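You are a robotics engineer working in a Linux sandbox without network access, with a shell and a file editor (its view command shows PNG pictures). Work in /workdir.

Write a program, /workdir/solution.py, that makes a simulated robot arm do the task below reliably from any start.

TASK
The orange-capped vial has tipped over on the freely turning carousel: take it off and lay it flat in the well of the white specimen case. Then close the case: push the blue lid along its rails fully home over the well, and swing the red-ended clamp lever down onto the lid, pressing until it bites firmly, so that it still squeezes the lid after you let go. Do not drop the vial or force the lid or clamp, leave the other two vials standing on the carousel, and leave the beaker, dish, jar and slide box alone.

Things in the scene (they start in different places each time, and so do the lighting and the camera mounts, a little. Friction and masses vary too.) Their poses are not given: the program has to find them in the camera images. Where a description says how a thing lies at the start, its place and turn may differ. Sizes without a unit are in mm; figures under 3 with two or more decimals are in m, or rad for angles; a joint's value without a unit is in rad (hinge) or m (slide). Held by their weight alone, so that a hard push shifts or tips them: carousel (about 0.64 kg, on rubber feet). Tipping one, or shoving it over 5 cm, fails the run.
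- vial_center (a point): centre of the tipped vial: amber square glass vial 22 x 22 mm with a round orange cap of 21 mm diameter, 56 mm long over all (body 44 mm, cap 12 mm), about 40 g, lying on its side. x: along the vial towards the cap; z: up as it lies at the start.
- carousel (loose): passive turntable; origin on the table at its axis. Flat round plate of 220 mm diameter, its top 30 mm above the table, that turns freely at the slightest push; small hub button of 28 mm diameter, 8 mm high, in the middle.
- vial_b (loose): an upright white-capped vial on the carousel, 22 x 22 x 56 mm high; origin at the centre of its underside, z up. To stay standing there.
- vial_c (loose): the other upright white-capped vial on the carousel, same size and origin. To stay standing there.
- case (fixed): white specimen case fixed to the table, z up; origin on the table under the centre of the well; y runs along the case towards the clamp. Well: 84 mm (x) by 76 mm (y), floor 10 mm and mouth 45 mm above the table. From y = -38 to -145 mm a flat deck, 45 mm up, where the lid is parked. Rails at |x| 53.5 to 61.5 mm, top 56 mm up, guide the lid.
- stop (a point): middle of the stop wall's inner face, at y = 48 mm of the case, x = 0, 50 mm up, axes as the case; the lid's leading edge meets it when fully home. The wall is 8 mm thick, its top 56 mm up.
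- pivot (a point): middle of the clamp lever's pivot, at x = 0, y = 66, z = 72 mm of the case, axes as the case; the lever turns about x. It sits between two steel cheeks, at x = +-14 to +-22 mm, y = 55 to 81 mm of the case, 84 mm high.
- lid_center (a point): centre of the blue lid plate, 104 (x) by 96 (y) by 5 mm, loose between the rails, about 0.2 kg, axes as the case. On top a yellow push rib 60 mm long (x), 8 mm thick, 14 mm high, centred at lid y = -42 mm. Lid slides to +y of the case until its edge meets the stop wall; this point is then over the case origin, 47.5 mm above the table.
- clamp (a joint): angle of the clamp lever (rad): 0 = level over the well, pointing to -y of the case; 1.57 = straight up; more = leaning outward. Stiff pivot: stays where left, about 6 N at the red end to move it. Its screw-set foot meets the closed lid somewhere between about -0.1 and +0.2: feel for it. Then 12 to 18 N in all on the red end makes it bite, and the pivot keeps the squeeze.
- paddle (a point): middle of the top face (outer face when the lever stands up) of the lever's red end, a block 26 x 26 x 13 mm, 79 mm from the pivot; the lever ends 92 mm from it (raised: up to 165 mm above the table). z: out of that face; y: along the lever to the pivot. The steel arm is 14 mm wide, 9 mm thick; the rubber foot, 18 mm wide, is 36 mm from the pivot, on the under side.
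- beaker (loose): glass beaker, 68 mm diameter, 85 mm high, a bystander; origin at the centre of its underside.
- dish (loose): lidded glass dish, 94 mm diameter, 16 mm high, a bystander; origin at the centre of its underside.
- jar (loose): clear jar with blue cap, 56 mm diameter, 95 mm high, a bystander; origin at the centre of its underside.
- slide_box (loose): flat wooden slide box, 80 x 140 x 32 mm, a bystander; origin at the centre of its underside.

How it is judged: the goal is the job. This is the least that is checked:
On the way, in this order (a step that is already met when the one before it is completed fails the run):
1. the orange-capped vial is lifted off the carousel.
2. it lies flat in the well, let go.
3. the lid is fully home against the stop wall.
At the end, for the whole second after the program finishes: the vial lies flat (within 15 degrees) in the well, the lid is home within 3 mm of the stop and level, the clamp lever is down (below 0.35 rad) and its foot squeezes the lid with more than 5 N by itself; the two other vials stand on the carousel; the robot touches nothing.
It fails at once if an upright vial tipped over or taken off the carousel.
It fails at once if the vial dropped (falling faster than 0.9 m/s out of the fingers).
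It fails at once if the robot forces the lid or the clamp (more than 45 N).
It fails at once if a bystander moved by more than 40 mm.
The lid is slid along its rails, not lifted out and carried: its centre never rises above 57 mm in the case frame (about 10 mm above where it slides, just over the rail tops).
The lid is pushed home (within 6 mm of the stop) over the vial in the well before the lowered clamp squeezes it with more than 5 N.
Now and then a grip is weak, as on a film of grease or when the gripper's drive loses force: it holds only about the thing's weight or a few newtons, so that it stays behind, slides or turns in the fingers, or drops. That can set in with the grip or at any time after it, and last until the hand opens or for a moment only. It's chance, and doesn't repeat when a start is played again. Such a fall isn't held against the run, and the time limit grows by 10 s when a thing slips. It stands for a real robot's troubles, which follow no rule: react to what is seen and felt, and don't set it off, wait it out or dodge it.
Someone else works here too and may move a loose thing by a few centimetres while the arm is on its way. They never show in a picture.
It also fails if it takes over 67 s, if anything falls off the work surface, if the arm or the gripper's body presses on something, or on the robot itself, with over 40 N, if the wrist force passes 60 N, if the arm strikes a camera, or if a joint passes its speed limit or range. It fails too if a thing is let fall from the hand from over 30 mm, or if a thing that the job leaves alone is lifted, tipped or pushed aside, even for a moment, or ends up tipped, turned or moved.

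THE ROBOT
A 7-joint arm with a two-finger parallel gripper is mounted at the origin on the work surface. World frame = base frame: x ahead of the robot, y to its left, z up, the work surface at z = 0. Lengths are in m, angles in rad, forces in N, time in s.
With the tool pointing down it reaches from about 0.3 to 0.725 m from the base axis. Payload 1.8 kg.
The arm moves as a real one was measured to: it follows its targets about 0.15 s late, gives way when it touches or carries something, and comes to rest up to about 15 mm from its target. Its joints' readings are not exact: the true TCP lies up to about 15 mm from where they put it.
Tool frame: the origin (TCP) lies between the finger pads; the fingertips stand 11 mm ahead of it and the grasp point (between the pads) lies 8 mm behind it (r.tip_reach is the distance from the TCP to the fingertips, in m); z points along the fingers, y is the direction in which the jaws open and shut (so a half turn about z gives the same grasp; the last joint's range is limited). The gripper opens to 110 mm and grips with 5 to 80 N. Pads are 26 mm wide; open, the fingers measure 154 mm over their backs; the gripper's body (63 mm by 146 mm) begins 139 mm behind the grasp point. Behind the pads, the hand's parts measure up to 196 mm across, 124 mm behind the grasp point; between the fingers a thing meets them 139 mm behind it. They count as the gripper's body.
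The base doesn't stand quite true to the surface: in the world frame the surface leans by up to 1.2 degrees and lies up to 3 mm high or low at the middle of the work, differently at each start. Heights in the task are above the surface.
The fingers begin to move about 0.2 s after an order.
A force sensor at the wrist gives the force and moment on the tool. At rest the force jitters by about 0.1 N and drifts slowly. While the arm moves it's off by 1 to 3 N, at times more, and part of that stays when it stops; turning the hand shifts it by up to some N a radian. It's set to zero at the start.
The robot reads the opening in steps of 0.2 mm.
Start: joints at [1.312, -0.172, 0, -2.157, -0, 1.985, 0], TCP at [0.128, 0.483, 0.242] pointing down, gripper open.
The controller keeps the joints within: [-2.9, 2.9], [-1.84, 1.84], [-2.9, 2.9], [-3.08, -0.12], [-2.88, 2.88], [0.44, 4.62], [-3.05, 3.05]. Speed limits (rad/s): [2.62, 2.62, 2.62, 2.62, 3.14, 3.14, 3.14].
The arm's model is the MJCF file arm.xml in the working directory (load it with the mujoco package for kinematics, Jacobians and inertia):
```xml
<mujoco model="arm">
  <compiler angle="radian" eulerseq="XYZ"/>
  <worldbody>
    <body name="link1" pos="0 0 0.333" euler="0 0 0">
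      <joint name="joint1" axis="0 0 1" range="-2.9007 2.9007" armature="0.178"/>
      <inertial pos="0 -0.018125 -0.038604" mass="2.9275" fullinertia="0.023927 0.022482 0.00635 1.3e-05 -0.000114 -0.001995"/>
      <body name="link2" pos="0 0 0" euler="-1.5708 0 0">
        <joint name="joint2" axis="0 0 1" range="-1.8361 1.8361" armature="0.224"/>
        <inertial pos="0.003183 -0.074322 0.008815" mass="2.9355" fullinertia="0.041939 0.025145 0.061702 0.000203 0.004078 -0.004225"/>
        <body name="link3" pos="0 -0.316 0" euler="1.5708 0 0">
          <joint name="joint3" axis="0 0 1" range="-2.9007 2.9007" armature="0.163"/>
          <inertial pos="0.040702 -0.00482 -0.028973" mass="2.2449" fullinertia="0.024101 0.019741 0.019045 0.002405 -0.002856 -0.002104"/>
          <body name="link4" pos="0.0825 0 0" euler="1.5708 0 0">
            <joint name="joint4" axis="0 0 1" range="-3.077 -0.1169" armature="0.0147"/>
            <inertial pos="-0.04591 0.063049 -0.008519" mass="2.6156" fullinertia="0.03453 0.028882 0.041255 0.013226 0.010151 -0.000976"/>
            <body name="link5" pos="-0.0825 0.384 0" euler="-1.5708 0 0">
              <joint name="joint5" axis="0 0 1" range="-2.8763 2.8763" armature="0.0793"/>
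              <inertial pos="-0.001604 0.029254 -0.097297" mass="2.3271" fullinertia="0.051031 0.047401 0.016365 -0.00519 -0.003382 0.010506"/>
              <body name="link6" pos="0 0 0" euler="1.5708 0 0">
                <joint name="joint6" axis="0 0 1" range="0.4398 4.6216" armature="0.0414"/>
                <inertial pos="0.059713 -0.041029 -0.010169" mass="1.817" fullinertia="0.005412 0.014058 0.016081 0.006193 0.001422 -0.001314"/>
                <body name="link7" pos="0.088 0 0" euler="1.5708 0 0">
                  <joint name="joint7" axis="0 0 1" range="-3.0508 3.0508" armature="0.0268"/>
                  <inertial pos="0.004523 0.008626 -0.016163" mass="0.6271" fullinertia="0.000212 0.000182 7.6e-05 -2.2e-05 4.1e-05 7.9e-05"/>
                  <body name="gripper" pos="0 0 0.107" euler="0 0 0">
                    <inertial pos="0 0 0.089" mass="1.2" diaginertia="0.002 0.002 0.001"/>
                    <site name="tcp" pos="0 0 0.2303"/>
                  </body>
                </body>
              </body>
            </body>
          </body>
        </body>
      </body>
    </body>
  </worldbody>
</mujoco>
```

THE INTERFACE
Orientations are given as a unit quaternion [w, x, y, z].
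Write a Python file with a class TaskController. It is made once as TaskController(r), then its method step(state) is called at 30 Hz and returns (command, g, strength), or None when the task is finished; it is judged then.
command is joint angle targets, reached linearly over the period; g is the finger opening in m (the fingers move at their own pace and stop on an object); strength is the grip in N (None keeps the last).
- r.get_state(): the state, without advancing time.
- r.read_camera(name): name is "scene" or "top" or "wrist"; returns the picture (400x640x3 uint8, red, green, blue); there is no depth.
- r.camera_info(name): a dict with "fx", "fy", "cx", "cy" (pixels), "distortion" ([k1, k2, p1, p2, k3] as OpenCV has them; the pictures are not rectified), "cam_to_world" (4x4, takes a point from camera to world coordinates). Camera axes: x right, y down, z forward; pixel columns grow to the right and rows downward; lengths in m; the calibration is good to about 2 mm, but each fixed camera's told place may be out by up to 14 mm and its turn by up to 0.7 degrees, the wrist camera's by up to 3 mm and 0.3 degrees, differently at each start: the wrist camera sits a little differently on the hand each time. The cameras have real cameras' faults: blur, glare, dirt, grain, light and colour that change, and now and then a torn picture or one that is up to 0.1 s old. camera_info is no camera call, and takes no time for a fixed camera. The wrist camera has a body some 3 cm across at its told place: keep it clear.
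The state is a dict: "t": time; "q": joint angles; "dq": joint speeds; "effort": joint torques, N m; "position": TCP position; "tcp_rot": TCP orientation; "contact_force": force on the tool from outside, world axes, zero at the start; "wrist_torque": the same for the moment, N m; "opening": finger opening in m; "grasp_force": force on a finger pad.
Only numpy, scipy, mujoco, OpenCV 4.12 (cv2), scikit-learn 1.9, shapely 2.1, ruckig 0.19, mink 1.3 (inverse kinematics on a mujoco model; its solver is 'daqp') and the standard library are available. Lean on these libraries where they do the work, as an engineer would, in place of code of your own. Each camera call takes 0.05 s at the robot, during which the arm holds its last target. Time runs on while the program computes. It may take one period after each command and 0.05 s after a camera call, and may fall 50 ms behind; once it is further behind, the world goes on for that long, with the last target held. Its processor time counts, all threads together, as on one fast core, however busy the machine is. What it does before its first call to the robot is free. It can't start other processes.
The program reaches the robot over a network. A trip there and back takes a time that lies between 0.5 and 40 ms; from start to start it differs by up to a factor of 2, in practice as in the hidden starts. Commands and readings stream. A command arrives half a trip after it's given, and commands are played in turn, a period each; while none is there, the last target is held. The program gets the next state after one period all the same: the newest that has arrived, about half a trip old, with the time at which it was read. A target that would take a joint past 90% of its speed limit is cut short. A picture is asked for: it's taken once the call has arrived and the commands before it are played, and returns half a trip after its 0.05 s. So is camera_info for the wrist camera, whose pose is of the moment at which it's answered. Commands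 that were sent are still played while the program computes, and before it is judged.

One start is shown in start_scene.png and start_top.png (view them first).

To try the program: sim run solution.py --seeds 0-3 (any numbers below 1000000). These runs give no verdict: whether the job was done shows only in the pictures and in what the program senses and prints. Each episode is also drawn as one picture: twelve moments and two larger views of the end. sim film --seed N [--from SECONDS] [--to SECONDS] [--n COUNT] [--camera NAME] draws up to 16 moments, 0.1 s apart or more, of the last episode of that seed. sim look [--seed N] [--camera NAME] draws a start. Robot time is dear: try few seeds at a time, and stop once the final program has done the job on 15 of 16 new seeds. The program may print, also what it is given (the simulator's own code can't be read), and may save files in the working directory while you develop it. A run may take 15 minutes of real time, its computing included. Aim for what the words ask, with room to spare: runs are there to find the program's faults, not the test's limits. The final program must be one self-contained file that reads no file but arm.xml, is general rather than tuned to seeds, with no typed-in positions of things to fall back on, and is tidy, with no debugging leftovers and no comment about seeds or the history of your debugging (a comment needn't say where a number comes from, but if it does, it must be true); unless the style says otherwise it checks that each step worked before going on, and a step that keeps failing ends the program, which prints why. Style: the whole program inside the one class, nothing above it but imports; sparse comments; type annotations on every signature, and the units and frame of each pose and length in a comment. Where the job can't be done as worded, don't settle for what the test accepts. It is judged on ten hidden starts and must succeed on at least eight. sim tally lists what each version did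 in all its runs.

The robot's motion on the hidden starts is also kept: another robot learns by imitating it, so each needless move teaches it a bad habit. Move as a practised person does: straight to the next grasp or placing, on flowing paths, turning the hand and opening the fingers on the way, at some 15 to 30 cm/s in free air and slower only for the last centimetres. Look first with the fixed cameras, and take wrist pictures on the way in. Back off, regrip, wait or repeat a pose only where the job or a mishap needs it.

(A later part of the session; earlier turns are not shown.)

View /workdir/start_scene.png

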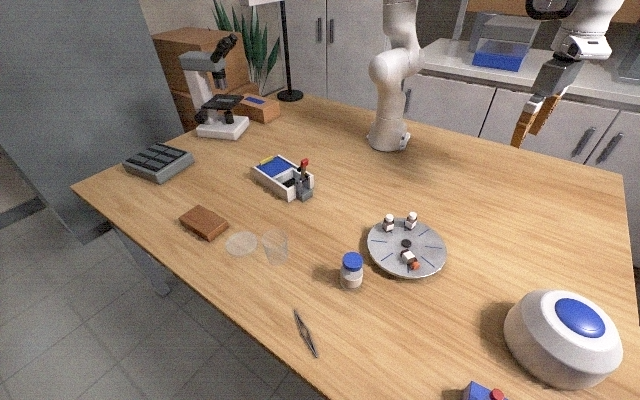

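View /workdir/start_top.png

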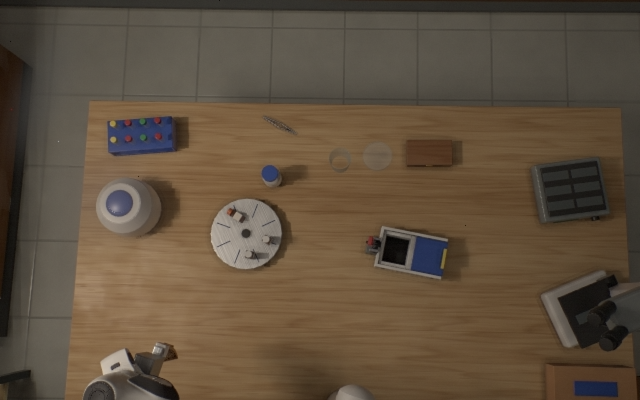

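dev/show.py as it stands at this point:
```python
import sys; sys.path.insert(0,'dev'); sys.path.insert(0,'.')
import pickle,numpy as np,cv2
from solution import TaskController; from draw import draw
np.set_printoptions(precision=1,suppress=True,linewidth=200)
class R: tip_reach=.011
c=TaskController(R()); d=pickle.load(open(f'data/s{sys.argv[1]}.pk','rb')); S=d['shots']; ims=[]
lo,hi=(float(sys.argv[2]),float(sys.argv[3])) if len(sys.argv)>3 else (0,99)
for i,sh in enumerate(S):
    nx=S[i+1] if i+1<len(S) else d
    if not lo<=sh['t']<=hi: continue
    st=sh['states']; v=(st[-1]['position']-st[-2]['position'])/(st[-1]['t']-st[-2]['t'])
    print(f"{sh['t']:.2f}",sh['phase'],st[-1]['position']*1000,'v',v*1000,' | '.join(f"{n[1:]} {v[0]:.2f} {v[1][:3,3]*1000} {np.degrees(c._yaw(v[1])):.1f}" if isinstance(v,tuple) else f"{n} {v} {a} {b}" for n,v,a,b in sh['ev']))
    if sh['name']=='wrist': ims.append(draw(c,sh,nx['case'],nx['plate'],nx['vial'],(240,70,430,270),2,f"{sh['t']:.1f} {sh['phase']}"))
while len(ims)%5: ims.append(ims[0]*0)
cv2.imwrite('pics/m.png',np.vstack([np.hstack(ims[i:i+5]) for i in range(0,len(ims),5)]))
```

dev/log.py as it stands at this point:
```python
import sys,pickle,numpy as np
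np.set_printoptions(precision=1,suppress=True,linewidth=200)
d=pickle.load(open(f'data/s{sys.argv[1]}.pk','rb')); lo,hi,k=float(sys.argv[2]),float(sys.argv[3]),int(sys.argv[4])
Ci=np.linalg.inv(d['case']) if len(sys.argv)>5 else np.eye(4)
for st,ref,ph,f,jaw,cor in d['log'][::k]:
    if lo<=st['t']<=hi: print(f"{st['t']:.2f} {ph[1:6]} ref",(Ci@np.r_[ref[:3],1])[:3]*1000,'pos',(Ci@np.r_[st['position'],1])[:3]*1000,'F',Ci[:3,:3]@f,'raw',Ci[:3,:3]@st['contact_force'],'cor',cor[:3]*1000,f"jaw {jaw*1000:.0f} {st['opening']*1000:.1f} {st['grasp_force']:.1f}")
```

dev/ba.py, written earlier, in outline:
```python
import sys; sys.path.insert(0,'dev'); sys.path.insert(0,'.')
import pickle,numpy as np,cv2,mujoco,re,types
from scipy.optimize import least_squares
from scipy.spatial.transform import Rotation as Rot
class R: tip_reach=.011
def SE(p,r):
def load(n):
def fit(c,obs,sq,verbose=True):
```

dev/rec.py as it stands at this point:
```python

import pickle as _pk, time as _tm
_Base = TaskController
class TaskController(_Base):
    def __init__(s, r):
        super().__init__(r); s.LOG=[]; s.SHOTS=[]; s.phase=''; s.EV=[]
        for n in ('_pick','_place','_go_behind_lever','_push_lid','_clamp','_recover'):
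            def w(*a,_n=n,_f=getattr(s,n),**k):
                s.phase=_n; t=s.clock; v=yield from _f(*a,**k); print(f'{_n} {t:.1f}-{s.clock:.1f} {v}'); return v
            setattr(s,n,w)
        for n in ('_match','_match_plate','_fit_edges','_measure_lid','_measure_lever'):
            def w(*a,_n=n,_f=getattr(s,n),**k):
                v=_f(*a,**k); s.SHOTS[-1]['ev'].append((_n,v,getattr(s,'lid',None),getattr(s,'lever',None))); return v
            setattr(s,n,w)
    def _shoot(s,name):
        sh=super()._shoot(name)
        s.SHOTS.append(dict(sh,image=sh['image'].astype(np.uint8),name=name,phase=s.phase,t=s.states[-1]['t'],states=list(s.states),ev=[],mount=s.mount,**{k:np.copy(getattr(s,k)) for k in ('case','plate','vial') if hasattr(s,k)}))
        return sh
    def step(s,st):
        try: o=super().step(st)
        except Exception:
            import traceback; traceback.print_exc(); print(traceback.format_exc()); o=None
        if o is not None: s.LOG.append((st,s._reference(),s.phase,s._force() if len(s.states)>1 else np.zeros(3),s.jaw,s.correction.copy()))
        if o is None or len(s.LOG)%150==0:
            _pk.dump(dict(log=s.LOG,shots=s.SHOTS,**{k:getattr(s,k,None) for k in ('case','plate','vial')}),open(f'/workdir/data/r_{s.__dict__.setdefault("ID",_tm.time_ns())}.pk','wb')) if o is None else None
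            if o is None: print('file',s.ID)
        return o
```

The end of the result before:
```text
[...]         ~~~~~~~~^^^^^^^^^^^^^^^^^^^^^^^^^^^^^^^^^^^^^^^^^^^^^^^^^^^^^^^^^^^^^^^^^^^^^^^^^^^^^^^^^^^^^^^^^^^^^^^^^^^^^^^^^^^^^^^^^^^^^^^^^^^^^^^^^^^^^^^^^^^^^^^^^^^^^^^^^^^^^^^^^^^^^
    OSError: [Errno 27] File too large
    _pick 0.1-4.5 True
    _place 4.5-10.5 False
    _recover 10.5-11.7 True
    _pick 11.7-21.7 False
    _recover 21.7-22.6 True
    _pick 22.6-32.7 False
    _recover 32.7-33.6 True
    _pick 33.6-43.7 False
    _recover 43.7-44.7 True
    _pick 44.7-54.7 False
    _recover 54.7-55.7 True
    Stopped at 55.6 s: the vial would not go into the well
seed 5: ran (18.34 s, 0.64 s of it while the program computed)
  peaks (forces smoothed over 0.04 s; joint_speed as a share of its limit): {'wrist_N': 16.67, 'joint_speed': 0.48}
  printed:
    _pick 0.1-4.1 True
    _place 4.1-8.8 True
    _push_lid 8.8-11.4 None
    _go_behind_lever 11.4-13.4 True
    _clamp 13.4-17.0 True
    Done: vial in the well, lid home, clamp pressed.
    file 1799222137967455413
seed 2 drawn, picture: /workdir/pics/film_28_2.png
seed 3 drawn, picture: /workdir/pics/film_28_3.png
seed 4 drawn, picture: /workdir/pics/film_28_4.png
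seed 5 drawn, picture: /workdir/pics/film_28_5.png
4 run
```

```bash
cd /workdir; ls -la data | tail -8; rm -f data/r_*; python dev/ba.py 2 3 5 | grep cost; sim film --seed 4 --from 6 --to 22 --n 16 --camera wrist
```

View /workdir/pics/film_28_4.png

```text
-rw-r--r-- 1 agent agent  4610021 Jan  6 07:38 start_1799221103633961811.pk
-rw-r--r-- 1 agent agent  4610021 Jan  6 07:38 start_1799221103865858117.pk
-rw-r--r-- 1 agent agent  4610021 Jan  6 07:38 start_1799221108453359338.pk
-rw-r--r-- 1 agent agent  4610021 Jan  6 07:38 start_1799221109352161271.pk
-rw-r--r-- 1 agent agent  4610021 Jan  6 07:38 start_1799221109490916180.pk
-rw-r--r-- 1 agent agent  4610021 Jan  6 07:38 start_1799221109697433788.pk
-rw-r--r-- 1 agent agent  4610021 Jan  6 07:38 start_1799221112807624222.pk
-rw-r--r-- 1 agent agent  4610021 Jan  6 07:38 start_1799221113795817109.pk
cost 139.5 dq deg [ 0. -0. -0. -0.  0. -0.  0.] sd [0. 0. 0. 0. 0. 0. 0.] cam [-0.67  0.96 -0.25] [-0.14 -0.2   0.54] tilt [-0.36 -0.43] dt -0.018
cost 68.7 dq deg [ 0.11  1.07 -0.07  0.87  1.66 -0.32  0.37] sd [1.09 0.77 0.9  0.54 0.36 0.16 0.44] cam [ 0.02 -0.99 -0.3 ] [ 0.04 -0.03 -0.  ] tilt [ 0.49 -0.27] dt -0.007
cost 196.8 dq deg [ 0.  0.  0. -0.  0. -0.  0.] sd [0. 0. 0. 0. 0. 0. 0.] cam [0.24 1.49 0.75] [-0.56 -0.52  1.46] tilt [-0.18 -0.45] dt -0.012
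cost 103.4 dq deg [-0.27  0.21  0.55  0.26  1.5  -0.59  0.73] sd [1.04 0.66 0.77 0.63 0.17 0.25 0.32] cam [-0.2  -0.01  0.4 ] [-0.01 -0.02  0.01] tilt [ 0.38 -0.4 ] dt -0.009
cost 252.2 dq deg [-0. -0. -0.  0.  0. -0.  0.] sd [0. 0. 0. 0. 0. 0. 0.] cam [-0.96  2.57 -1.15] [-0.58  0.23  1.83] tilt [-0.24 -0.5 ] dt -0.01
cost 149.8 dq deg [-0.65 -0.86  0.21 -0.6   1.61 -0.43  0.53] sd [1.02 0.8  0.73 0.48 0.22 0.19 0.33] cam [0.97 2.94 0.73] [-0.15 -0.07 -0.01] tilt [ 0.2  -0.56] dt -0.005
picture: /workdir/pics/part_0_4.png
```

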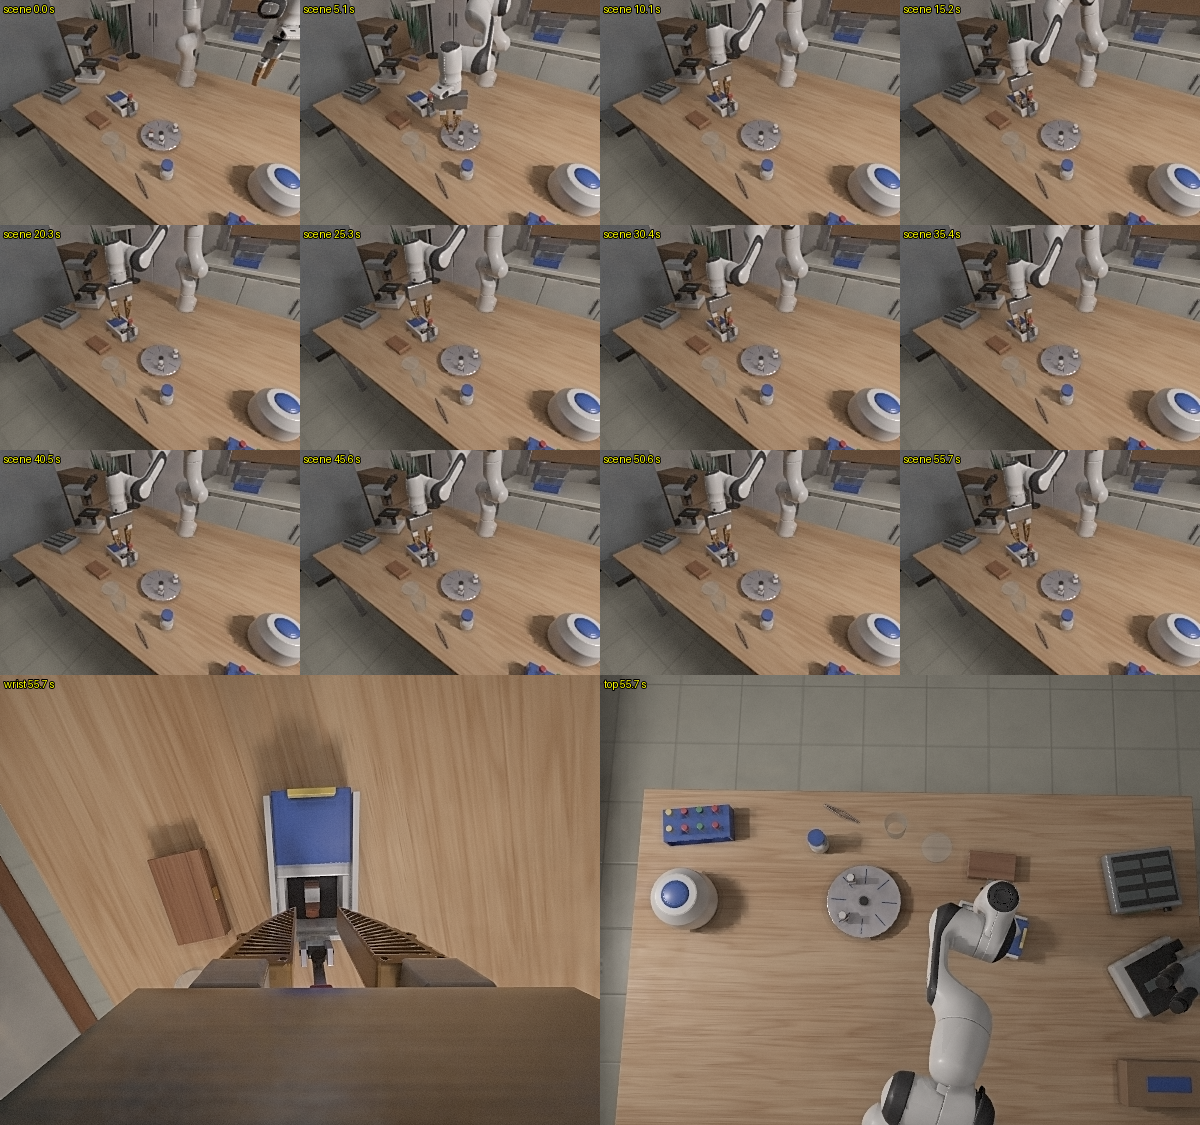

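```bash
cd /workdir; sed -i "s/image=sh\['image'\].astype(np.uint8),/image=sh['image'][:290].astype(np.uint8) if name=='wrist' else sh['image'].astype(np.uint8),/; s/shots=s.SHOTS,/shots=s.SHOTS[:60],/" dev/rec.py; for s in 2 3 5; do python dev/show.py $s | sed 's/fit_edges/fe/g; s/_measure_//g' | sed -E 's/([0-9]\.[0-9]{4})[0-9]+/\1/g'; cp pics/m.png pics/m$s.png; done; python dev/log.py 3 11.5 19 3 c
```

View /workdir/pics/part_0_4.png

```text
0.06  [127.8 482.9 241.7] v [ 0.1 -0.2 -0.1] match_plate 0.94 [480. 204.  30.] 0.0 | match 0.84 [ 434.7 -124.5    0. ] -13.9 | match 0.74 [405. 207.  47.] 66.7 | match 0.78 [407. 206.  41.] 68.2 | fe 183.00 [ 434.2 -128.2    3. ] -14.3 | fe 348.00 [ 418.  -132.5   13. ] -14.3 | lever True -0.097 1.6200
1.49 _pick [318.5 270.5 196.3] v [ 226.  -252.4  -72.6] match_plate 0.62 [468. 200.  30.] 0.0 | fe 53.00 [463.8 199.4  36.5] 0.0 | match 0.48 [559.8 229.4  53.5] 0.0 | match 0.47 [557.8 233.4  53.5] 12.0
1.76 _pick [360.6 224.6 184.1] v [ 172.  -164.4  -39.4] match_plate 0.74 [463.8 199.4  36.5] 0.0 | fe 71.00 [466.9 197.2  32.5] 0.0 | match 0.78 [394.9 197.2  51.5] 68.3 | match 0.82 [392.9 198.2  45.5] 68.5
2.04 _pick [396.7 184.7 167.2] v [ 37.4   2.7 -65.1] match_plate 0.86 [466.9 197.2  32.5] 0.0 | fe 78.00 [467.4 197.7  32.3] 0.0 | match 0.78 [395.4 197.7  49.5] 67.9 | match 0.81 [393.4 197.7  43.5] 67.7
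2.36 _pick [394.8 197.1 142.7] v [  -0.3  -15.7 -131.5] match_plate 0.76 [467.4 197.7  32.3] 0.0 | fe 65.00 [467.6 197.2  32.3] 0.0 | match 0.79 [395.6 197.2  49.3] 68.4 | match 0.83 [393.6 197.2  43.3] 68.3
2.67 _pick [396.  193.6  95.8] v [  -3.7    1.5 -195. ] match_plate 0.74 [467.6 197.2  32.3] 0.0 | fe 67.00 [467.6 197.6  32.7] 0.0 | match 0.79 [392.6 197.6  49.3] 68.1 | match 0.83 [393.6 197.6  43.3] 68.3
6.69 _place [ 416.2 -103.2  214.7] v [   8.6 -110.5   -0.2] match 0.60 [ 418.  -132.5   13. ] -14.3 | fe 163.00 [ 418.5 -131.8    1.9] -14.5 | fe 303.00 [ 418.5 -132.6   -1.6] -14.6 | lid True -0.0965 1.6200
7.04 _place [ 418.4 -130.3  214.7] v [  5.3 -58.    1.3] fe 165.00 [ 419.  -131.4    1.1] -14.1 | fe 288.00 [ 419.2 -131.6   -1.7] -14.3 | lid True -0.0966 1.6200
7.40 _place [ 419.1 -136.5  211.9] v [  3.4  -0.7 -27.7] fe 160.00 [ 419.2 -131.5    0.8] -14.3 | fe 276.00 [ 419.5 -131.5   -1.3] -14.3 | lid True -0.0967 1.6200
7.75 _place [ 418.9 -135.8  162.6] v [  -6.4    4.9 -228.2] fe 148.00 [ 419.5 -131.2    1.9] -14.2 | fe 260.00 [ 419.8 -131.4   -0.3] -14.3 | lid True -0.0964 1.6200
8.10 _place [ 419.8 -134.9   82.1] v [   2.5    2.3 -219. ] fe 127.00 [ 419.8 -130.9    1.1] -14.1 | fe 224.00 [ 420.3 -131.1   -1. ] -14.3 | lid True -0.0961 1.6200
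9.72 _place [ 426.9 -136.9   65.9] v [  6.7  -4.5 203.2] fe 103.00 [ 420.9 -130.6    5.3] -14.3 | fe 180.00 [ 421.1 -130.8    3.9] -14.3 | match 0.52 [ 421.1 -133.8   30.9] -106.5 | match 0.54 [ 421.1 -132.8   24.9] -106.7 | lid True -0.0948 1.6200
13.62 _go_behind_lever [438.7 -73.7 193.7] v [ 98.  263.1   2.9] fe 134.00 [ 418.9 -133.4    1.1] -14.2 | fe 262.00 [ 418.7 -134.3   -1.2] -14.2 | lid True -0.0006 1.6200 | lever False -0.0006 1.6200
17.48 _clamp [ 417.8 -119.1  144.3] v [ -6.    1.4 -18.1] lever False -0.0006 1.6200
17.57 _clamp [ 418.6 -119.3  144.5] v [12.6 -3.5  6.6] lever False -0.0006 1.6200
17.66 _clamp [ 420.5 -119.8  146.1] v [22.4 -6.  19.6] lever False -0.0006 1.6200
0.06  [127.9 482.8 241.7] v [ 0.1 -0.1 -0.2] match_plate 0.92 [448. 264.  30.] 0.0 | match 0.78 [ 563.7 -235.4    0. ] 4.2 | match 0.68 [520. 297.  47.] 129.1 | match 0.70 [519. 296.  41.] 127.7 | fe 189.00 [ 564.8 -230.8   10.4] 2.9 | fe 330.00 [ 567.  -217.    10.4] 2.7 | lever True -0.097 1.9100
1.90 _pick [432.8 344.4 187. ] v [ 230.8 -103.1  -53.1] match_plate 0.90 [452. 276.  30.] 0.0 | fe 84.00 [449.9 277.1  28.5] 0.0 | match 0.72 [521.9 310.1  45.5] 124.4 | match 0.72 [521.9 310.1  39.5] 124.8
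2.19 _pick [479.4 325.7 175.5] v [179.  -77.6 -25.2] match_plate 0.88 [449.9 277.1  28.5] 0.0 | fe 77.00 [450.2 276.4  27.6] 0.0 | match 0.72 [519.2 309.4  45. ] 124.8 | match 0.73 [521.2 310.4  39. ] 124.4
2.48 _pick [518.6 308.4 164.8] v [ 92.5 -19.9 -39.8] match_plate 0.81 [450.2 276.4  27.6] 0.0 | fe 78.00 [450.  276.4  27.9] 0.0 | match 0.72 [519.  309.4  44.9] 125.0 | match 0.73 [520.  311.4  38.9] 124.7
2.77 _pick [525.7 307.6 144.8] v [ -11.8    5.3 -115. ] match_plate 0.66 [450.  276.4  27.9] 0.0 | fe 62.00 [449.8 276.5  26.8] 0.0 | match 0.73 [518.8 309.5  44.6] 124.2 | match 0.74 [519.8 311.5  38.6] 123.8
3.08 _pick [523.7 308.2  95.2] v [ -10.9   -4.8 -220.6] match_plate 0.63 [449.8 276.5  26.8] 0.0 | fe 57.00 [449.6 276.7  28.6] 0.0 | match 0.72 [518.6 309.7  44.9] 124.1 | match 0.73 [519.6 311.7  38.9] 122.4
6.43 _place [ 559.4 -128.2  212.2] v [  24.6 -282.    -3.8] match 0.79 [ 567.  -217.    10.4] 2.7 | fe 133.00 [ 568.  -220.     1.8] 2.8 | fe 295.00 [ 567.8 -219.4    0.1] 2.8 | lid True -0.1029 1.9100
6.79 _place [ 565.9 -201.4  212. ] v [  15.3 -155.2    5.8] fe 142.00 [ 567.7 -214.9    2.8] 2.7 | fe 289.00 [ 567.6 -216.9    0.5] 2.7 | lid True -0.1055 1.9100
7.14 _place [ 568.7 -221.5  208.5] v [ -7.8   4.4 -30.3] fe 134.00 [ 567.6 -217.7    3.4] 2.9 | fe 272.00 [ 567.7 -218.1    0.7] 2.7 | lid True -0.1046 1.9100
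7.50 _place [ 567.5 -224.5  161.3] v [  -7.9  -22.3 -228.1] fe 129.00 [ 567.5 -217.8    3.9] 3.0 | fe 259.00 [ 567.7 -218.2    1.3] 2.7 | lid True -0.1045 1.9100
7.85 _place [ 568.1 -224.8   81.7] v [  -1.2    2.  -210. ] fe 117.00 [ 568.  -218.1    3. ] 2.9 | fe 224.00 [ 568.  -218.3    1.1] 2.8 | lid True -0.1040 1.9100
9.61 _place [ 574.1 -228.6   66.2] v [  2.3  -1.8 221.6] fe 102.00 [ 568.  -218.5    1.9] 3.1 | fe 194.00 [ 567.8 -218.5    0.4] 3.0 | match 0.56 [ 585.8 -197.5   27.4] -163.8 | match 0.54 [ 586.8 -200.5   27.4] -176.5
9.78 _place [ 570.5 -227.4   94.7] v [-26.6   9.8 104. ] fe 110.00 [ 566.8 -217.5    7.3] 2.9 | fe 203.00 [ 566.8 -217.9    5.5] 2.8 | match 0.56 [ 566.8 -217.9   32.5] 91.3 | match 0.62 [ 566.8 -218.9   26.5] 91.5 | lid True -0.1040 1.9100
14.25 _go_behind_lever [ 566.  -127.5  197.4] v [-17.6 243.   46.5] fe 134.00 [ 567.9 -218.7    3.2] 2.7 | fe 269.00 [ 567.8 -219.7    0.7] 2.8 | lid True -0.0024 1.9100 | lever False -0.0024 1.9100
18.67 _clamp [ 560.8 -203.6  136.3] v [-14.7   3.2 -47.1] lever True -0.0024 -0.0799
0.06  [127.8 482.9 241.7] v [0.2 0.1 0.1] match_plate 0.93 [548. 264.  30.] 0.0 | match 0.76 [519.5   2.7   0. ] -7.1 | match 0.71 [563. 210.  47.] 179.5 | match 0.72 [563. 209.  41.] 179.2 | fe 173.00 [522.   4.  11.] -8.0 | fe 357.00 [527.2   7.7   7.5] -8.0 | lever True -0.097 1.8000
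1.98 _pick [469.2 254.1 184.9] v [ 241.  -155.7  -50.7] match_plate 0.91 [552. 268.  30.] 0.0 | fe 73.00 [551.1 268.6  38.8] 0.0 | match 0.73 [566.1 211.6  55.8] -179.8 | match 0.74 [567.1 211.6  49.8] 177.6
2.27 _pick [517.6 225.6 174. ] v [ 181.9 -105.7  -16.9] match_plate 0.89 [555.1 264.6  38.8] 0.0 | fe 84.00 [554.  265.6  35.3] 0.0 | match 0.77 [569.  208.6  54.1] 178.8 | match 0.77 [569.  207.6  48.1] 177.9
2.57 _pick [563.4 206.6 164.6] v [143.9  10.6 -30.4] match_plate 0.80 [554.  265.6  35.3] 0.0 | fe 71.00 [551.9 266.   35.6] 0.0 | match 0.74 [566.9 209.   52.6] 179.6 | match 0.74 [566.9 208.   46.6] 178.1
2.86 _pick [577.  206.3 143.3] v [ -41.8  -13.9 -124.3] match_plate 0.62 [551.9 266.   35.6] 0.0 | fe 57.00 [552.7 266.3  34.7] 0.0 | match 0.74 [567.7 209.3  52.3] 179.8 | match 0.74 [567.7 208.3  46.3] 178.4
3.15 _pick [571.4 204.6 106.4] v [   9.9    5.3 -153. ] match_plate 0.61 [552.7 266.3  34.7] 0.0 | fe 56.00 [552.2 266.5  35. ] 0.0 | match 0.72 [567.2 209.5  52. ] 179.6 | match 0.73 [567.2 208.5  46. ] 178.1
5.74 _place [547.   78.4 208.6] v [ -58.7 -197.1   20.7] match 0.77 [530.2   1.7   7.5] -8.0 | fe 68.00 [532.9   6.   15.8] -7.6 | fe 161.00 [528.1   1.2  -0.8] -9.4 | lid True -0.1057 1.8000
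6.11 _place [531.3  16.3 207.8] v [ -25.5 -146.4   -9.5] fe 133.00 [527.3   2.6   7. ] -8.0 | fe 239.00 [526.7   0.3   0.8] -8.1 | lid True -0.1058 1.8000
6.47 _place [530.6  -8.5 206.2] v [ -2.2 -39.7 -26.9] fe 131.00 [525.9   1.6   5.1] -7.4 | fe 267.00 [526.    1.1   0.4] -7.5 | lid True -0.1058 1.8000
6.83 _place [526.8  -7.8 158.3] v [  -8.7    3.5 -217.9] fe 124.00 [525.9   1.4   5.6] -7.4 | fe 250.00 [526.3   0.8   1.5] -7.7 | lid True -0.1054 1.8000
7.19 _place [527.3  -7.   76.4] v [   0.5    2.  -212.2] fe 115.00 [526.2   1.2   1.6] -7.3 | fe 190.00 [526.6   1.1  -1.3] -7.7 | lid True -0.1050 1.8000
8.75 _place [533.4  -6.8  66.7] v [  5.9  -1.9 198.5] fe 102.00 [526.6   1.2   1.2] -7.6 | fe 187.00 [526.4   1.2  -1. ] -7.5 | match 0.63 [526.4   1.2  26. ] 77.9 | match 0.68 [527.4   2.2  20. ] 80.1 | lid True -0.1047 1.8000
12.79 _go_behind_lever [541.   78.9 189.5] v [ 47.6 271.4  24. ] fe 133.00 [526.   -0.6   5. ] -7.6 | fe 275.00 [526.2   0.7   0.9] -7.6 | lid True -0.0054 1.8000
12.89 _go_behind_lever [544.1  99.2 192.5] v [ 26.7 186.7  29.1] fe 134.00 [526.3   2.7   5.3] -7.6 | fe 278.00 [526.1   1.2   1. ] -7.6 | lid True -0.0033 1.8000
12.98 _go_behind_lever [545.7 109.3 193.7] v [16.3 96.4  8.6] fe 134.00 [526.2   2.5   5.3] -7.6 | fe 291.00 [525.8  -0.9   0.5] -7.6 | lid True -0.0017 1.8000 | lever True -0.0017 1.8200
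17.04 _clamp [524.   12.8 144.9] v [-13.1 -14.7 -31.8] lever True -0.0017 -0.0499
11.53 push_ ref [  -0.9 -124.3   69.9] pos [   1.4 -165.1   68.4] F [-1.7 -1.1 -0.6] raw [-1.6 -3.6 -0.3] cor [ 0.2 -0.1  3.3] jaw 36 36.1 1.2
11.62 push_ ref [  -1. -105.   70.] pos [   3.9 -150.4   68.5] F [-1.1 -1.3 -1.1] raw [-0.7 -3.  -1.1] cor [-1.9  0.3  4. ] jaw 36 36.1 0.7
11.72 push_ ref [ -1.  -87.3  69.6] pos [   3.8 -129.5   69.1] F [-0.8  0.7 -1.6] raw [-0.3 -0.6 -1.7] cor [-3.  -0.9  4.4] jaw 36 36.1 0.4
11.82 push_ ref [ -1.  -73.2  69.2] pos [   3.8 -107.4   70.4] F [-1.   1.6 -2.2] raw [ 0.1 -0.1 -2.2] cor [-4.  -2.9  4.2] jaw 36 36.1 0.3
11.93 push_ ref [ -1.  -63.7  68.9] pos [  2.5 -88.8  71.6] F [ 1.1  2.1 -0.4] raw [0.8 0.5 0. ] cor [-4.3 -4.5  3.4] jaw 36 36.1 0.2
12.03 push_ ref [ -1.  -56.5  68.8] pos [ -0.1 -76.4  71.8] F [-0.4 -0.2 -0.4] raw [ 0.4 -0.2 -1.1] cor [-3.8 -4.9  2.8] jaw 36 36.1 0.3
12.12 push_ ref [ -1.  -52.   68.8] pos [ -1.6 -70.3  71.3] F [-0.  -1.4  0.5] raw [ 0.8 -1.1 -0.1] cor [-3.8 -4.9  2.5] jaw 36 36.1 0.5
12.22 push_ ref [ -1.  -47.5  68.8] pos [ -1.4 -66.6  70.7] F [-0.2 -2.4  1. ] raw [ 0.5 -1.8  0.2] cor [-3.8 -4.9  2.4] jaw 36 36.1 0.6
12.32 push_ ref [ -1.  -43.   68.8] pos [ -0.8 -62.8  70.3] F [ 0.  -2.3  1.3] raw [ 1.  -1.9  0.1] cor [-3.8 -4.9  2.4] jaw 36 36.1 0.9
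12.43 push_ ref [ -1.  -38.5  68.8] pos [ -0.2 -59.5  70.6] F [-0.6 -3.1  3.2] raw [-0.2 -2.2  2.9] cor [-3.8 -4.9  2.1] jaw 36 36.1 2.2
12.53 push_ ref [ -1.  -34.   68.8] pos [ -0.3 -56.4  72.7] F [-0.7 -4.3  3.7] raw [-0.2 -3.6  2.7] cor [-3.8 -4.9  0.7] jaw 36 36.1 1.1
12.62 push_ ref [ -1.  -29.5  68.8] pos [ -1.5 -51.2  73.1] F [-0.9 -3.   2.5] raw [-0.2 -2.9  1.9] cor [-3.8 -4.9 -0.2] jaw 36 36.1 1.0
12.72 push_ ref [ -1.  -25.   68.8] pos [ -1.3 -46.5  72. ] F [-1.2 -4.1  4.6] raw [-0.3 -3.7  3.8] cor [-3.8 -4.9 -0.4] jaw 36 36.1 2.1
12.82 push_ ref [ -1.  -23.7  68.8] pos [ -1.2 -44.6  72. ] F [-1.4 -5.6  4.8] raw [-0.7 -5.   3.6] cor [-3.8 -4.9 -0.9] jaw 36 36.1 2.0
12.93 go_be ref [ -1.2 -28.6  68.9] pos [ -1.1 -42.   72. ] F [-0.9 -4.3  4.3] raw [ 0.  -3.9  3.4] cor [-3.8 -4.9 -1.5] jaw 36 36.1 2.1
13.03 go_be ref [ -1.7 -38.7  71.8] pos [ -1.3 -42.3  71.9] F [-0.9 -4.   4.9] raw [ 0.2 -3.1  4. ] cor [-3.8 -4.9 -2. ] jaw 36 36.1 2.1
13.12 go_be ref [ -2.  -44.8  82.1] pos [ -2.2 -45.3  72.1] F [-0.3  0.2  4.7] raw [0.6 1.2 3.6] cor [-3.8 -4.9 -2.6] jaw 36 36.1 1.9
13.22 go_be ref [ -2.1 -45.2 100.5] pos [ -4.  -50.1  74.5] F [-0.9  0.5  0.8] raw [-0.8  0.4 -0.8] cor [-3.8 -4.9 -2.9] jaw 36 36.1 0.1
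13.32 go_be ref [ -2.1 -45.2 124.6] pos [ -5.5 -56.4  81. ] F [-2.4 -2.7 -0.3] raw [-1.2 -2.  -1. ] cor [-1.5 -0.5 -1.2] jaw 6 36.1 0.0
13.43 go_be ref [ -2.1 -44.  150.4] pos [ -3.5 -59.4  97.5] F [-1.8 -2.7 -0.6] raw [-1.1 -2.4 -1.3] cor [-1.8  2.2  0.5] jaw 6 36.1 0.0
13.53 go_be ref [ -2.  -37.2 173.2] pos [  0.2 -57.4 125.3] F [ 0.4 -2.2 -2.2] raw [ 0.  -3.  -3.9] cor [-3.5  2.8 -0.4] jaw 6 36.1 0.0
13.62 go_be ref [ -1.9 -22.3 189.4] pos [  1.8 -50.5 157.3] F [-0.6 -3.2 -1. ] raw [ 0.2 -3.2 -0.6] cor [-5.   0.6 -3.9] jaw 6 13.9 0.0
13.72 go_be ref [ -1.8   0.4 197.3] pos [ -0.6 -39.7 182.6] F [-1.6 -2.2  2.7] raw [-1.  -1.6  1.2] cor [-4.5 -2.1 -6.8] jaw 6 6.9 0.0
13.82 go_be ref [ -1.6  28.5 198.8] pos [ -4.1 -24.8 194.7] F [-1.7 -3.6  4.1] raw [-0.4 -3.1  2.2] cor [-2.6 -3.4 -6.8] jaw 6 6.2 0.0
13.93 go_be ref [ -1.5  58.6 198.8] pos [ -3.8  -3.3 195.7] F [-2.2 -3.4  1.2] raw [-1.2 -1.8 -0.4] cor [-1.8 -4.  -3.9] jaw 6 6.0 0.0
14.03 go_be ref [ -1.3  86.8 198.8] pos [ -1.2  26.2 192.4] F [-3.3 -0.8  0.9] raw [-2.8  0.7 -0.1] cor [-2.3 -5.7 -0.5] jaw 6 6.0 0.0
14.12 go_be ref [ -1.2 109.5 198.8] pos [  2.1  58.5 191.8] F [-3.2  0.3  0.1] raw [-2.7  1.6 -0.8] cor [-3.6 -8.3  1.8] jaw 6 6.0 0.0
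14.28 go_be ref [ -1.  129.3 198.7] pos [  2.   99.1 198.1] F [-0.6  1.   0.6] raw [0.9 2.4 0.1] cor [-3.7 -9.3  0.2] jaw 6 6.0 0.0
14.38 go_be ref [ -0.6 131.7 194.8] pos [ -1.6 113.  201.2] F [-0.7  0.6  1.8] raw [-0.5  1.3  1.4] cor [-2.  -6.8 -1.1] jaw 6 6.0 0.0
14.48 go_be ref [ -0.1 130.7 182.9] pos [ -3.4 119.3 199.5] F [-1.5  0.3  1.4] raw [0.3 0.8 0.1] cor [-0.2 -5.7 -0.7] jaw 6 6.0 0.0
14.58 go_be ref [  0.  130.5 166.6] pos [ -2.3 120.1 191.8] F [-1.2 -0.9  1.9] raw [-0.3 -1.2  1.1] cor [ 0.4 -3.9  1.6] jaw 6 6.0 0.0
14.68 go_be ref [  0.  130.5 152.3] pos [ -0.9 119.8 178.7] F [-1.1 -1.7  1.7] raw [-0.7 -0.6  0.5] cor [ 0.8 -3.   3.3] jaw 6 6.0 0.0
14.78 clamp ref [  0.  130.  145.4] pos [ -0.  119.9 162.5] F [ 0.2  1.5 -1.1] raw [-0.3 -0.7 -0.8] cor [ 1.1 -2.1  4.5] jaw 6 6.0 0.0
14.88 clamp ref [  0.  127.3 145.5] pos [  0.7 120.1 148.5] F [-0.7 -0.1 -1.7] raw [-1.1 -0.5 -1. ] cor [ 1.3 -1.2  5.6] jaw 6 6.0 0.0
14.98 clamp ref [  0.  123.  149.4] pos [  1.  120.2 142.7] F [ 0.9  0.7 -3. ] raw [ 0.1 -0.4 -2.3] cor [ 1.4 -0.5  6.2] jaw 6 6.0 0.0
15.08 clamp ref [  0.  117.4 153.8] pos [  3.3 119.1 146.3] F [-0.3  0.4 -1.9] raw [-0.6 -0.6 -0.7] cor [ 0.5 -0.6  5.2] jaw 6 6.0 0.0
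15.18 clamp ref [  0.  110.8 156.9] pos [  5.  115.5 153.5] F [1.1 1.9 0.3] raw [0.5 1.  1.2] cor [-0.8 -0.8  3.3] jaw 6 6.0 0.0
15.28 clamp ref [  0.  102.9 159.6] pos [  4.4 109.2 158.1] F [ 0.7  3.2 -2.4] raw [ 1.2  3.9 -3. ] cor [-1.3 -0.3  2.3] jaw 6 6.0 2.8
15.38 clamp ref [  0.   93.8 161.9] pos [  3.6 105.9 158.3] F [ 3.6  6.7 -2.8] raw [ 3.2  6.  -1.8] cor [-1.4 -1.7  3.2] jaw 6 6.0 2.9
15.48 clamp ref [  0.   83.7 163.2] pos [  3.9 101.5 160. ] F [ 2.5  7.8 -2.3] raw [ 2.5  6.9 -1.6] cor [-1.8 -4.2  3.6] jaw 6 6.0 3.0
15.58 clamp ref [  0.   72.9 163.1] pos [  3.5  91.7 163. ] F [ 3.3  8.2 -3. ] raw [ 2.1  7.3 -2. ] cor [-2.1 -5.4  3.4] jaw 6 6.0 3.1
15.68 clamp ref [  0.   62.  161.5] pos [  3.1  77.7 165.6] F [ 4.3  7.4 -1.4] raw [ 3.4  6.1 -0.9] cor [-2.4 -4.4  2.7] jaw 6 6.0 3.1
15.78 clamp ref [  0.   51.2 158.3] pos [  2.6  64.1 165.6] F [ 3.5  5.9 -1.3] raw [ 3.3  4.9 -0.7] cor [-2.7 -3.   2.2] jaw 6 6.0 2.9
15.88 clamp ref [  0.   41.1 153.8] pos [  2.6  53.6 163.7] F [ 3.3  5.8 -0.5] raw [2.9 4.7 0.9] cor [-3.  -2.8  2. ] jaw 6 6.0 2.9
15.98 clamp ref [  0.   31.9 148. ] pos [  2.8  44.8 161. ] F [3.8 5.4 1.9] raw [3.4 3.6 2.6] cor [-3.5 -3.6  1.4] jaw 6 6.0 3.0
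16.08 clamp ref [  0.   24.  141.5] pos [  2.6  35.3 157.4] F [2.4 6.1 1.3] raw [2.  5.3 1.8] cor [-3.8 -4.1  0.5] jaw 6 6.0 3.0
16.18 clamp ref [  0.   17.5 134.6] pos [  2.4  25.1 151.8] F [3.6 4.7 3. ] raw [3.4 2.9 4. ] cor [-4.1 -3.8 -0.3] jaw 6 6.0 3.0
16.28 clamp ref [  0.   12.3 127.7] pos [  2.4  15.7 144.5] F [3.9 3.6 4.9] raw [3.3 2.3 5.6] cor [-4.5 -3.  -0.5] jaw 6 6.0 3.0
16.38 clamp ref [  0.    8.5 121.5] pos [  1.7   8.7 136.5] F [2.5 2.6 4.3] raw [2.  1.5 5.8] cor [-4.5 -2.3 -0.4] jaw 6 6.0 3.0
16.48 clamp ref [  0.    5.8 116. ] pos [  2.    3.4 129.9] F [2.4 2.1 4.3] raw [1.8 0.6 4.8] cor [-4.8 -1.7 -0.8] jaw 6 6.0 2.9
16.58 clamp ref [ -0.    3.5 109.2] pos [  2.2   0.  124.5] F [2.3 1.4 5. ] raw [1.5 0.4 6.2] cor [-5.2 -1.3 -0.8] jaw 6 6.0 2.9
16.68 clamp ref [  0.    1.6 104.2] pos [  2.4  -2.6 119.2] F [1.9 0.3 5.9] raw [ 1.7 -1.   6.4] cor [-5.7 -0.9 -0.8] jaw 6 6.0 3.0
16.78 clamp ref [ 0.   0.5 99.2] pos [  2.5  -5.2 113.9] F [ 2.7 -0.2  5.3] raw [ 2.1 -1.   6. ] cor [-6.1 -0.2 -0.8] jaw 6 6.0 3.0
16.88 clamp ref [ 0.  -0.1 94.2] pos [  2.7  -7.  108.6] F [ 2.5 -0.4  4.9] raw [ 1.7 -1.4  5.7] cor [-6.6  0.3 -0.8] jaw 6 6.0 3.0
16.98 clamp ref [ 0.  -0.2 89.2] pos [  2.8  -8.2 103.8] F [ 2.  -1.6  6. ] raw [ 1.5 -3.1  6.6] cor [-7.1  1.  -0.8] jaw 6 6.0 3.0
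17.08 clamp ref [ 0.  -0.2 84.2] pos [ 2.9 -9.2 99.3] F [ 2.6 -2.1  6.5] raw [ 2.  -3.1  7.3] cor [-7.6  1.8 -0.8] jaw 6 6.0 3.1
17.18 clamp ref [ 0.  -0.2 79.2] pos [ 2.9 -9.8 94.7] F [ 2.9 -2.7  5.3] raw [ 2.4 -3.8  6.1] cor [-8.1  2.9 -0.8] jaw 6 6.0 3.2
17.28 clamp ref [ 0.  -0.2 74.6] pos [  3.2 -10.3  90.5] F [ 1.9 -3.8  9.6] raw [ 0.9 -4.3 12.3] cor [-8.7  4.1 -0.8] jaw 6 6.0 7.2
17.38 clamp ref [ 0.  -0.2 73. ] pos [  3.2 -10.3  90. ] F [ 0.7 -2.7 14.7] raw [-0.1 -3.8 15.6] cor [-9.3  5.1 -0.8] jaw 6 6.0 7.7
17.48 clamp ref [ 0.  -0.2 72.2] pos [  3.2 -10.3  89.7] F [ 0.6 -2.8 15.9] raw [ 0.  -4.  16.9] cor [-9.9  6.1 -0.8] jaw 6 6.0 8.5
17.58 clamp ref [ 0.  -0.2 72.6] pos [  3.2 -10.1  89.6] F [ 0.5 -3.3 16.4] raw [-0.  -4.3 17.2] cor [-10.4   7.1  -0.8] jaw 6 6.0 8.6
17.68 clamp ref [ 0.  -0.2 76.5] pos [  3.2 -10.1  89.7] F [ 0.9 -3.7 16.2] raw [ 0.5 -4.9 16.9] cor [-10.9   8.   -0.8] jaw 6 6.0 8.4
17.78 clamp ref [ 0.  -0.2 86.2] pos [ 3.1 -9.9 90.4] F [ 1.9 -4.4 11.8] raw [ 1.4 -5.3 11.7] cor [-11.4   8.8  -0.8] jaw 6 6.0 5.8
17.88 clamp ref [  0.   -0.2 100.3] pos [ 3.1 -9.6 91.6] F [ 2.  -4.6  6.3] raw [ 1.7 -5.9  5.7] cor [-11.9   9.6  -7. ] jaw 6 6.0 3.1
17.98 clamp ref [  0.    0.7 115.6] pos [-0.1 -6.5 93.4] F [ 1.3 -1.  -0.1] raw [ 0.7 -1.6  0.1] cor [-10.7   8.9  -6.2] jaw 6 6.0 0.1
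18.08 clamp ref [  0.    4.9 128.5] pos [-5.4  0.1 96.2] F [-0.6  0.8 -2.6] raw [-1.3 -0.1 -2. ] cor [-7.1  5.2 -1.3] jaw 6 6.0 0.0
18.18 clamp ref [  0.   11.5 136.2] pos [ -5.3   4.  108. ] F [ 0.9 -0.3 -2.8] raw [ 0.8 -1.1 -1.9] cor [-5.3  1.7  2.2] jaw 6 6.0 0.0
18.28 clamp ref [  0.   17.2 138.6] pos [ -2.8   5.5 127.1] F [ 2.5  1.2 -0.5] raw [ 1.7 -0.1  1. ] cor [-5.1  0.6  0.9] jaw 6 6.0 0.0
18.38 clamp ref [  0.   19.7 138.6] pos [ -3.1   8.5 141.8] F [-0.   1.1  1.4] raw [-1.5 -0.2  2.4] cor [-4.   0.9 -2.5] jaw 6 6.0 0.0
18.48 clamp ref [  0.   19.8 138.6] pos [ -2.6  12.5 144.9] F [0.5 1.2 1.4] raw [-0.1  0.4  2.2] cor [-3.3  1.  -4.2] jaw 6 6.0 0.0
18.58 clamp ref [  0.   19.8 138.6] pos [ -5.   16.  139.8] F [ 0.8  1.9 -1.2] raw [-0.2  0.6 -0.6] cor [-1.   0.  -2.7] jaw 6 6.0 0.0
```

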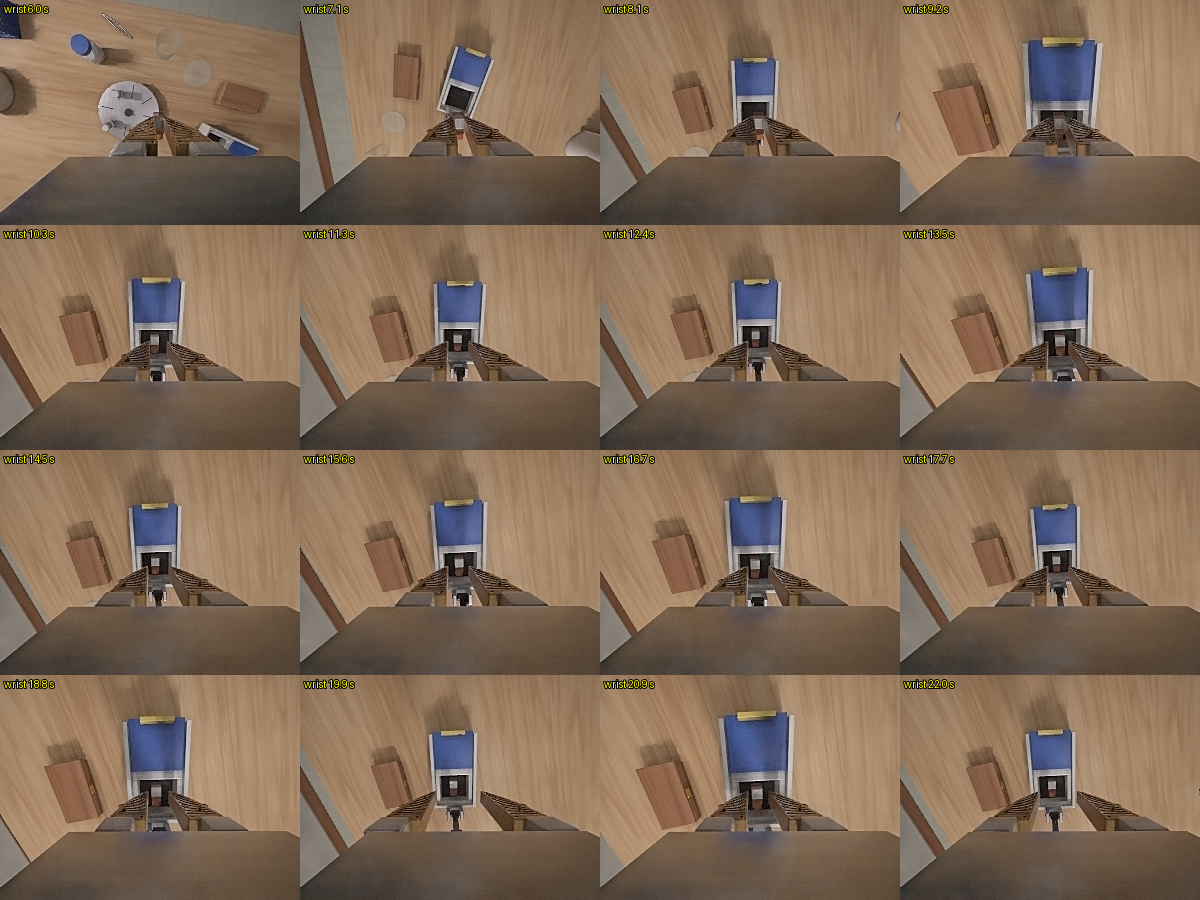

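```bash
cd /workdir; python - <<'E'
import pickle,numpy as np
np.set_printoptions(precision=3,suppress=True,linewidth=200)
d=pickle.load(open('data/s3.pk','rb'))
for st,ref,ph,f,jaw,cor in d['log']:
    if 8.3<st['t']<9.0 or 15.2<st['t']<15.5 or 17.2<st['t']<17.5: print(round(st['t'],2),ph,st['position'][2].round(4),st['contact_force'],st['wrist_torque'])
E
cat > dev/ba2.py <<'E'
import sys; sys.path.insert(0,'dev')
from ba import *
import ba
from scipy.sparse import lil_matrix
D=[load(n) for n in sys.argv[1:]]
D=[(c,[o for o in obs if o['sh']['t']<20]) for c,obs in D]
sig=[np.radians([1.5]*7+[.5])]; sig[0][7]=.02; idx=[]; k=8
for c,obs in D:
    s=np.r_[[.0017]*3,[.003]*3,[.02]*7,.012,.012,[.015]*len(obs)]; sig.append(s); idx.append((k,k+len(s))); k+=len(s)
sig=np.concatenate(sig)
def one(x,j):
    c,obs=D[j]; y=x[idx[j][0]:idx[j][1]]; F0=[[o['F'] for o in obs if o['k']==k][-1] for k in (0,1)]; r=[]; tilt=SE([0,0,0],[y[13],y[14],0])
    for i,o in enumerate(obs):
        T=c._forward(o['q']+x[:7]+o['dq']*(x[7]+y[15+i]))
        sh=dict(o['sh'],cam_to_world=T@o['sh']['mount']@SE(y[:3],y[3:6]))
        F=F0[o['k']]@(SE(y[6:9],[0,0,0]) if o['k']==0 else SE(y[9:12],[0,0,y[12]])); F[:3,:3]=tilt[:3,:3]@F[:3,:3]
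        P,e,a=o['m']; e=((c._project(sh,c._apply(F,P))-e)*a).sum(1); r.append(e/.7/(1+(e/.7)**2)**.35*.4)
    return np.concatenate(r)
u=np.zeros(len(sig)); u[:7]=D[0][0].JOINT_ZERO/sig[:7]
for it in range(12):
    H=np.eye(len(u)); g=u.copy(); cost=u@u
    for j in range(len(D)):
        r=one(u*sig,j); cols=list(range(8))+list(range(*idx[j])); J=np.stack([(one((u+1e-4*np.eye(len(u))[k])*sig,j)-r)/1e-4 for k in cols],1)
        H[np.ix_(cols,cols)]+=J.T@J; g[cols]+=J.T@r; cost+=r@r
    u-=.5*np.linalg.solve(H,g)
x=u*sig; sd=np.sqrt(np.diag(np.linalg.inv(H)))*sig
print(cost,np.degrees(x[:7]),np.degrees(sd[:7]),x[7].round(4))
for a,b in idx: print(x[a:a+3]*1000,np.degrees(x[a+3:a+6]),np.degrees(x[a+13:a+15]),(x[a+15:b]*1000).round())
E
python dev/ba2.py 0 1 2 3 5
```

```text
8.32 _place 0.0333 [-0.241 -0.719 -0.574] [ 0.008 -0.067 -0.002]
8.35 _place 0.0325 [ 0.04  -0.539 -0.488] [ 0.002 -0.09  -0.006]
8.38 _place 0.0318 [-0.461 -0.816  0.101] [ 0.006 -0.08  -0.   ]
8.42 _place 0.0311 [-0.257 -0.845 -0.635] [ 0.006 -0.084  0.002]
8.45 _place 0.0302 [-0.125 -0.589 -0.378] [ 0.005 -0.086 -0.004]
8.48 _place 0.0293 [-0.052 -0.538 -0.217] [ 0.014 -0.07  -0.005]
8.52 _place 0.0282 [ 0.434 -0.563 -0.154] [ 0.012 -0.076 -0.007]
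8.55 _place 0.027 [ 0.118 -0.443 -0.703] [ 0.019 -0.068 -0.009]
8.58 _place 0.0257 [ 0.044 -0.367 -0.325] [ 0.016 -0.057 -0.007]
8.62 _place 0.0243 [-0.439 -0.37  -0.588] [ 0.005 -0.052  0.003]
8.65 _place 0.0228 [-0.515  0.319  1.851] [ 0.082 -0.011 -0.002]
8.68 _place 0.0217 [-0.744 -0.258  1.996] [ 0.076  0.127 -0.003]
8.72 _place 0.0209 [-1.187 -0.151  2.301] [ 0.107  0.15  -0.006]
8.75 _place 0.0203 [-1.365  0.102  4.546] [0.142 0.218 0.004]
8.78 _place 0.0202 [-1.26   0.002  4.565] [0.1   0.158 0.003]
8.82 _place 0.0203 [-0.672 -0.254  3.307] [ 0.04   0.046 -0.001]
8.85 _place 0.0204 [-1.135 -0.155  2.542] [ 0.071  0.121 -0.007]
8.88 _place 0.0206 [-0.278 -0.81   1.567] [ 0.003 -0.07  -0.004]
8.92 _place 0.0208 [-0.497 -0.394  1.177] [ 0.025 -0.015 -0.004]
8.95 _place 0.0208 [-0.44  -0.336  0.738] [ 0.025 -0.045 -0.007]
8.98 _place 0.0207 [-2.08  -0.53   2.117] [0.015 0.716 0.002]
15.22 _clamp 0.1564 [-0.933  0.289  0.837] [ 0.082 -0.085 -0.008]
15.25 _clamp 0.158 [-0.936  0.385 -0.128] [ 0.309 -0.11   0.001]
15.28 _clamp 0.1588 [ 0.975  3.985 -3.049] [ 1.846 -0.617  0.004]
15.32 _clamp 0.1589 [ 1.465  4.532 -2.718] [ 1.78  -0.897  0.014]
15.35 _clamp 0.1589 [ 2.602  5.523 -2.224] [ 1.954 -1.046  0.021]
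15.38 _clamp 0.1591 [ 2.873  6.14  -1.77 ] [ 2.08  -0.977  0.013]
15.42 _clamp 0.1595 [ 2.198  6.839 -1.911] [ 2.16  -0.782  0.006]
15.45 _clamp 0.1601 [ 1.092  6.68  -1.523] [ 2.223 -0.702  0.012]
15.48 _clamp 0.1608 [ 2.159  6.992 -1.568] [ 2.272 -0.729  0.011]
17.22 _clamp 0.0939 [ 2.571 -4.707  6.775] [-1.497 -0.897 -0.021]
17.25 _clamp 0.0923 [ 1.905 -5.216  8.604] [-1.467 -0.794 -0.017]
17.28 _clamp 0.0913 [ 1.138 -4.271 12.253] [-1.316 -0.463 -0.026]
17.32 _clamp 0.0909 [ 0.422 -3.822 14.274] [-1.202 -0.329 -0.028]
17.35 _clamp 0.0908 [ 0.462 -3.729 15.351] [-1.181 -0.251 -0.019]
17.38 _clamp 0.0907 [ 0.112 -3.761 15.633] [-1.175 -0.266 -0.023]
17.42 _clamp 0.0906 [ 0.247 -3.815 16.131] [-1.202 -0.284 -0.02 ]
17.45 _clamp 0.0905 [ 0.135 -3.785 16.575] [-1.235 -0.268 -0.025]
17.48 _clamp 0.0904 [ 0.2   -3.953 16.898] [-1.27  -0.274 -0.025]
688.1334123133389 [ 0.6  -0.08 -0.07  0.09  1.54 -0.48  0.71] [0.54 0.42 0.37 0.28 0.11 0.1  0.16] -0.006
[0.01 0.45 0.07] [0.05 0.06 0.06] [0.08 0.6 ] [ 0.  2. -3. -1. -0. -6.  4. -9.  3. -4.  1. -3.  1.  0. -4. -8.  8.]
[-0.41  0.63  0.1 ] [-0.08  0.01  0.06] [ 0.33 -0.27] [ 3.  5.  1. -8.  3.  5.  5. -2.  4. -5.  4.  7.]
[ 0.05 -1.23 -0.3 ] [ 0.04 -0.15 -0.07] [ 0.43 -0.32] [ 12.   3.   1.   0.   3.  -7.  -2.  -0.   4.   2. -25.  10.]
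[-0.21  0.1   0.21] [-0.    0.05  0.06] [ 0.24 -0.35] [  3.  -2.   0.  -5.   4.   5.   4.   2.   2.   1.   3. -35.   6.]
[0.41 2.33 0.63] [-0.14 -0.06 -0.1 ] [ 0.14 -0.34] [ 6. -5.  4. -4. -3. -4. -4.  3.  5. -6.  6.  1. -2. 10.]
```

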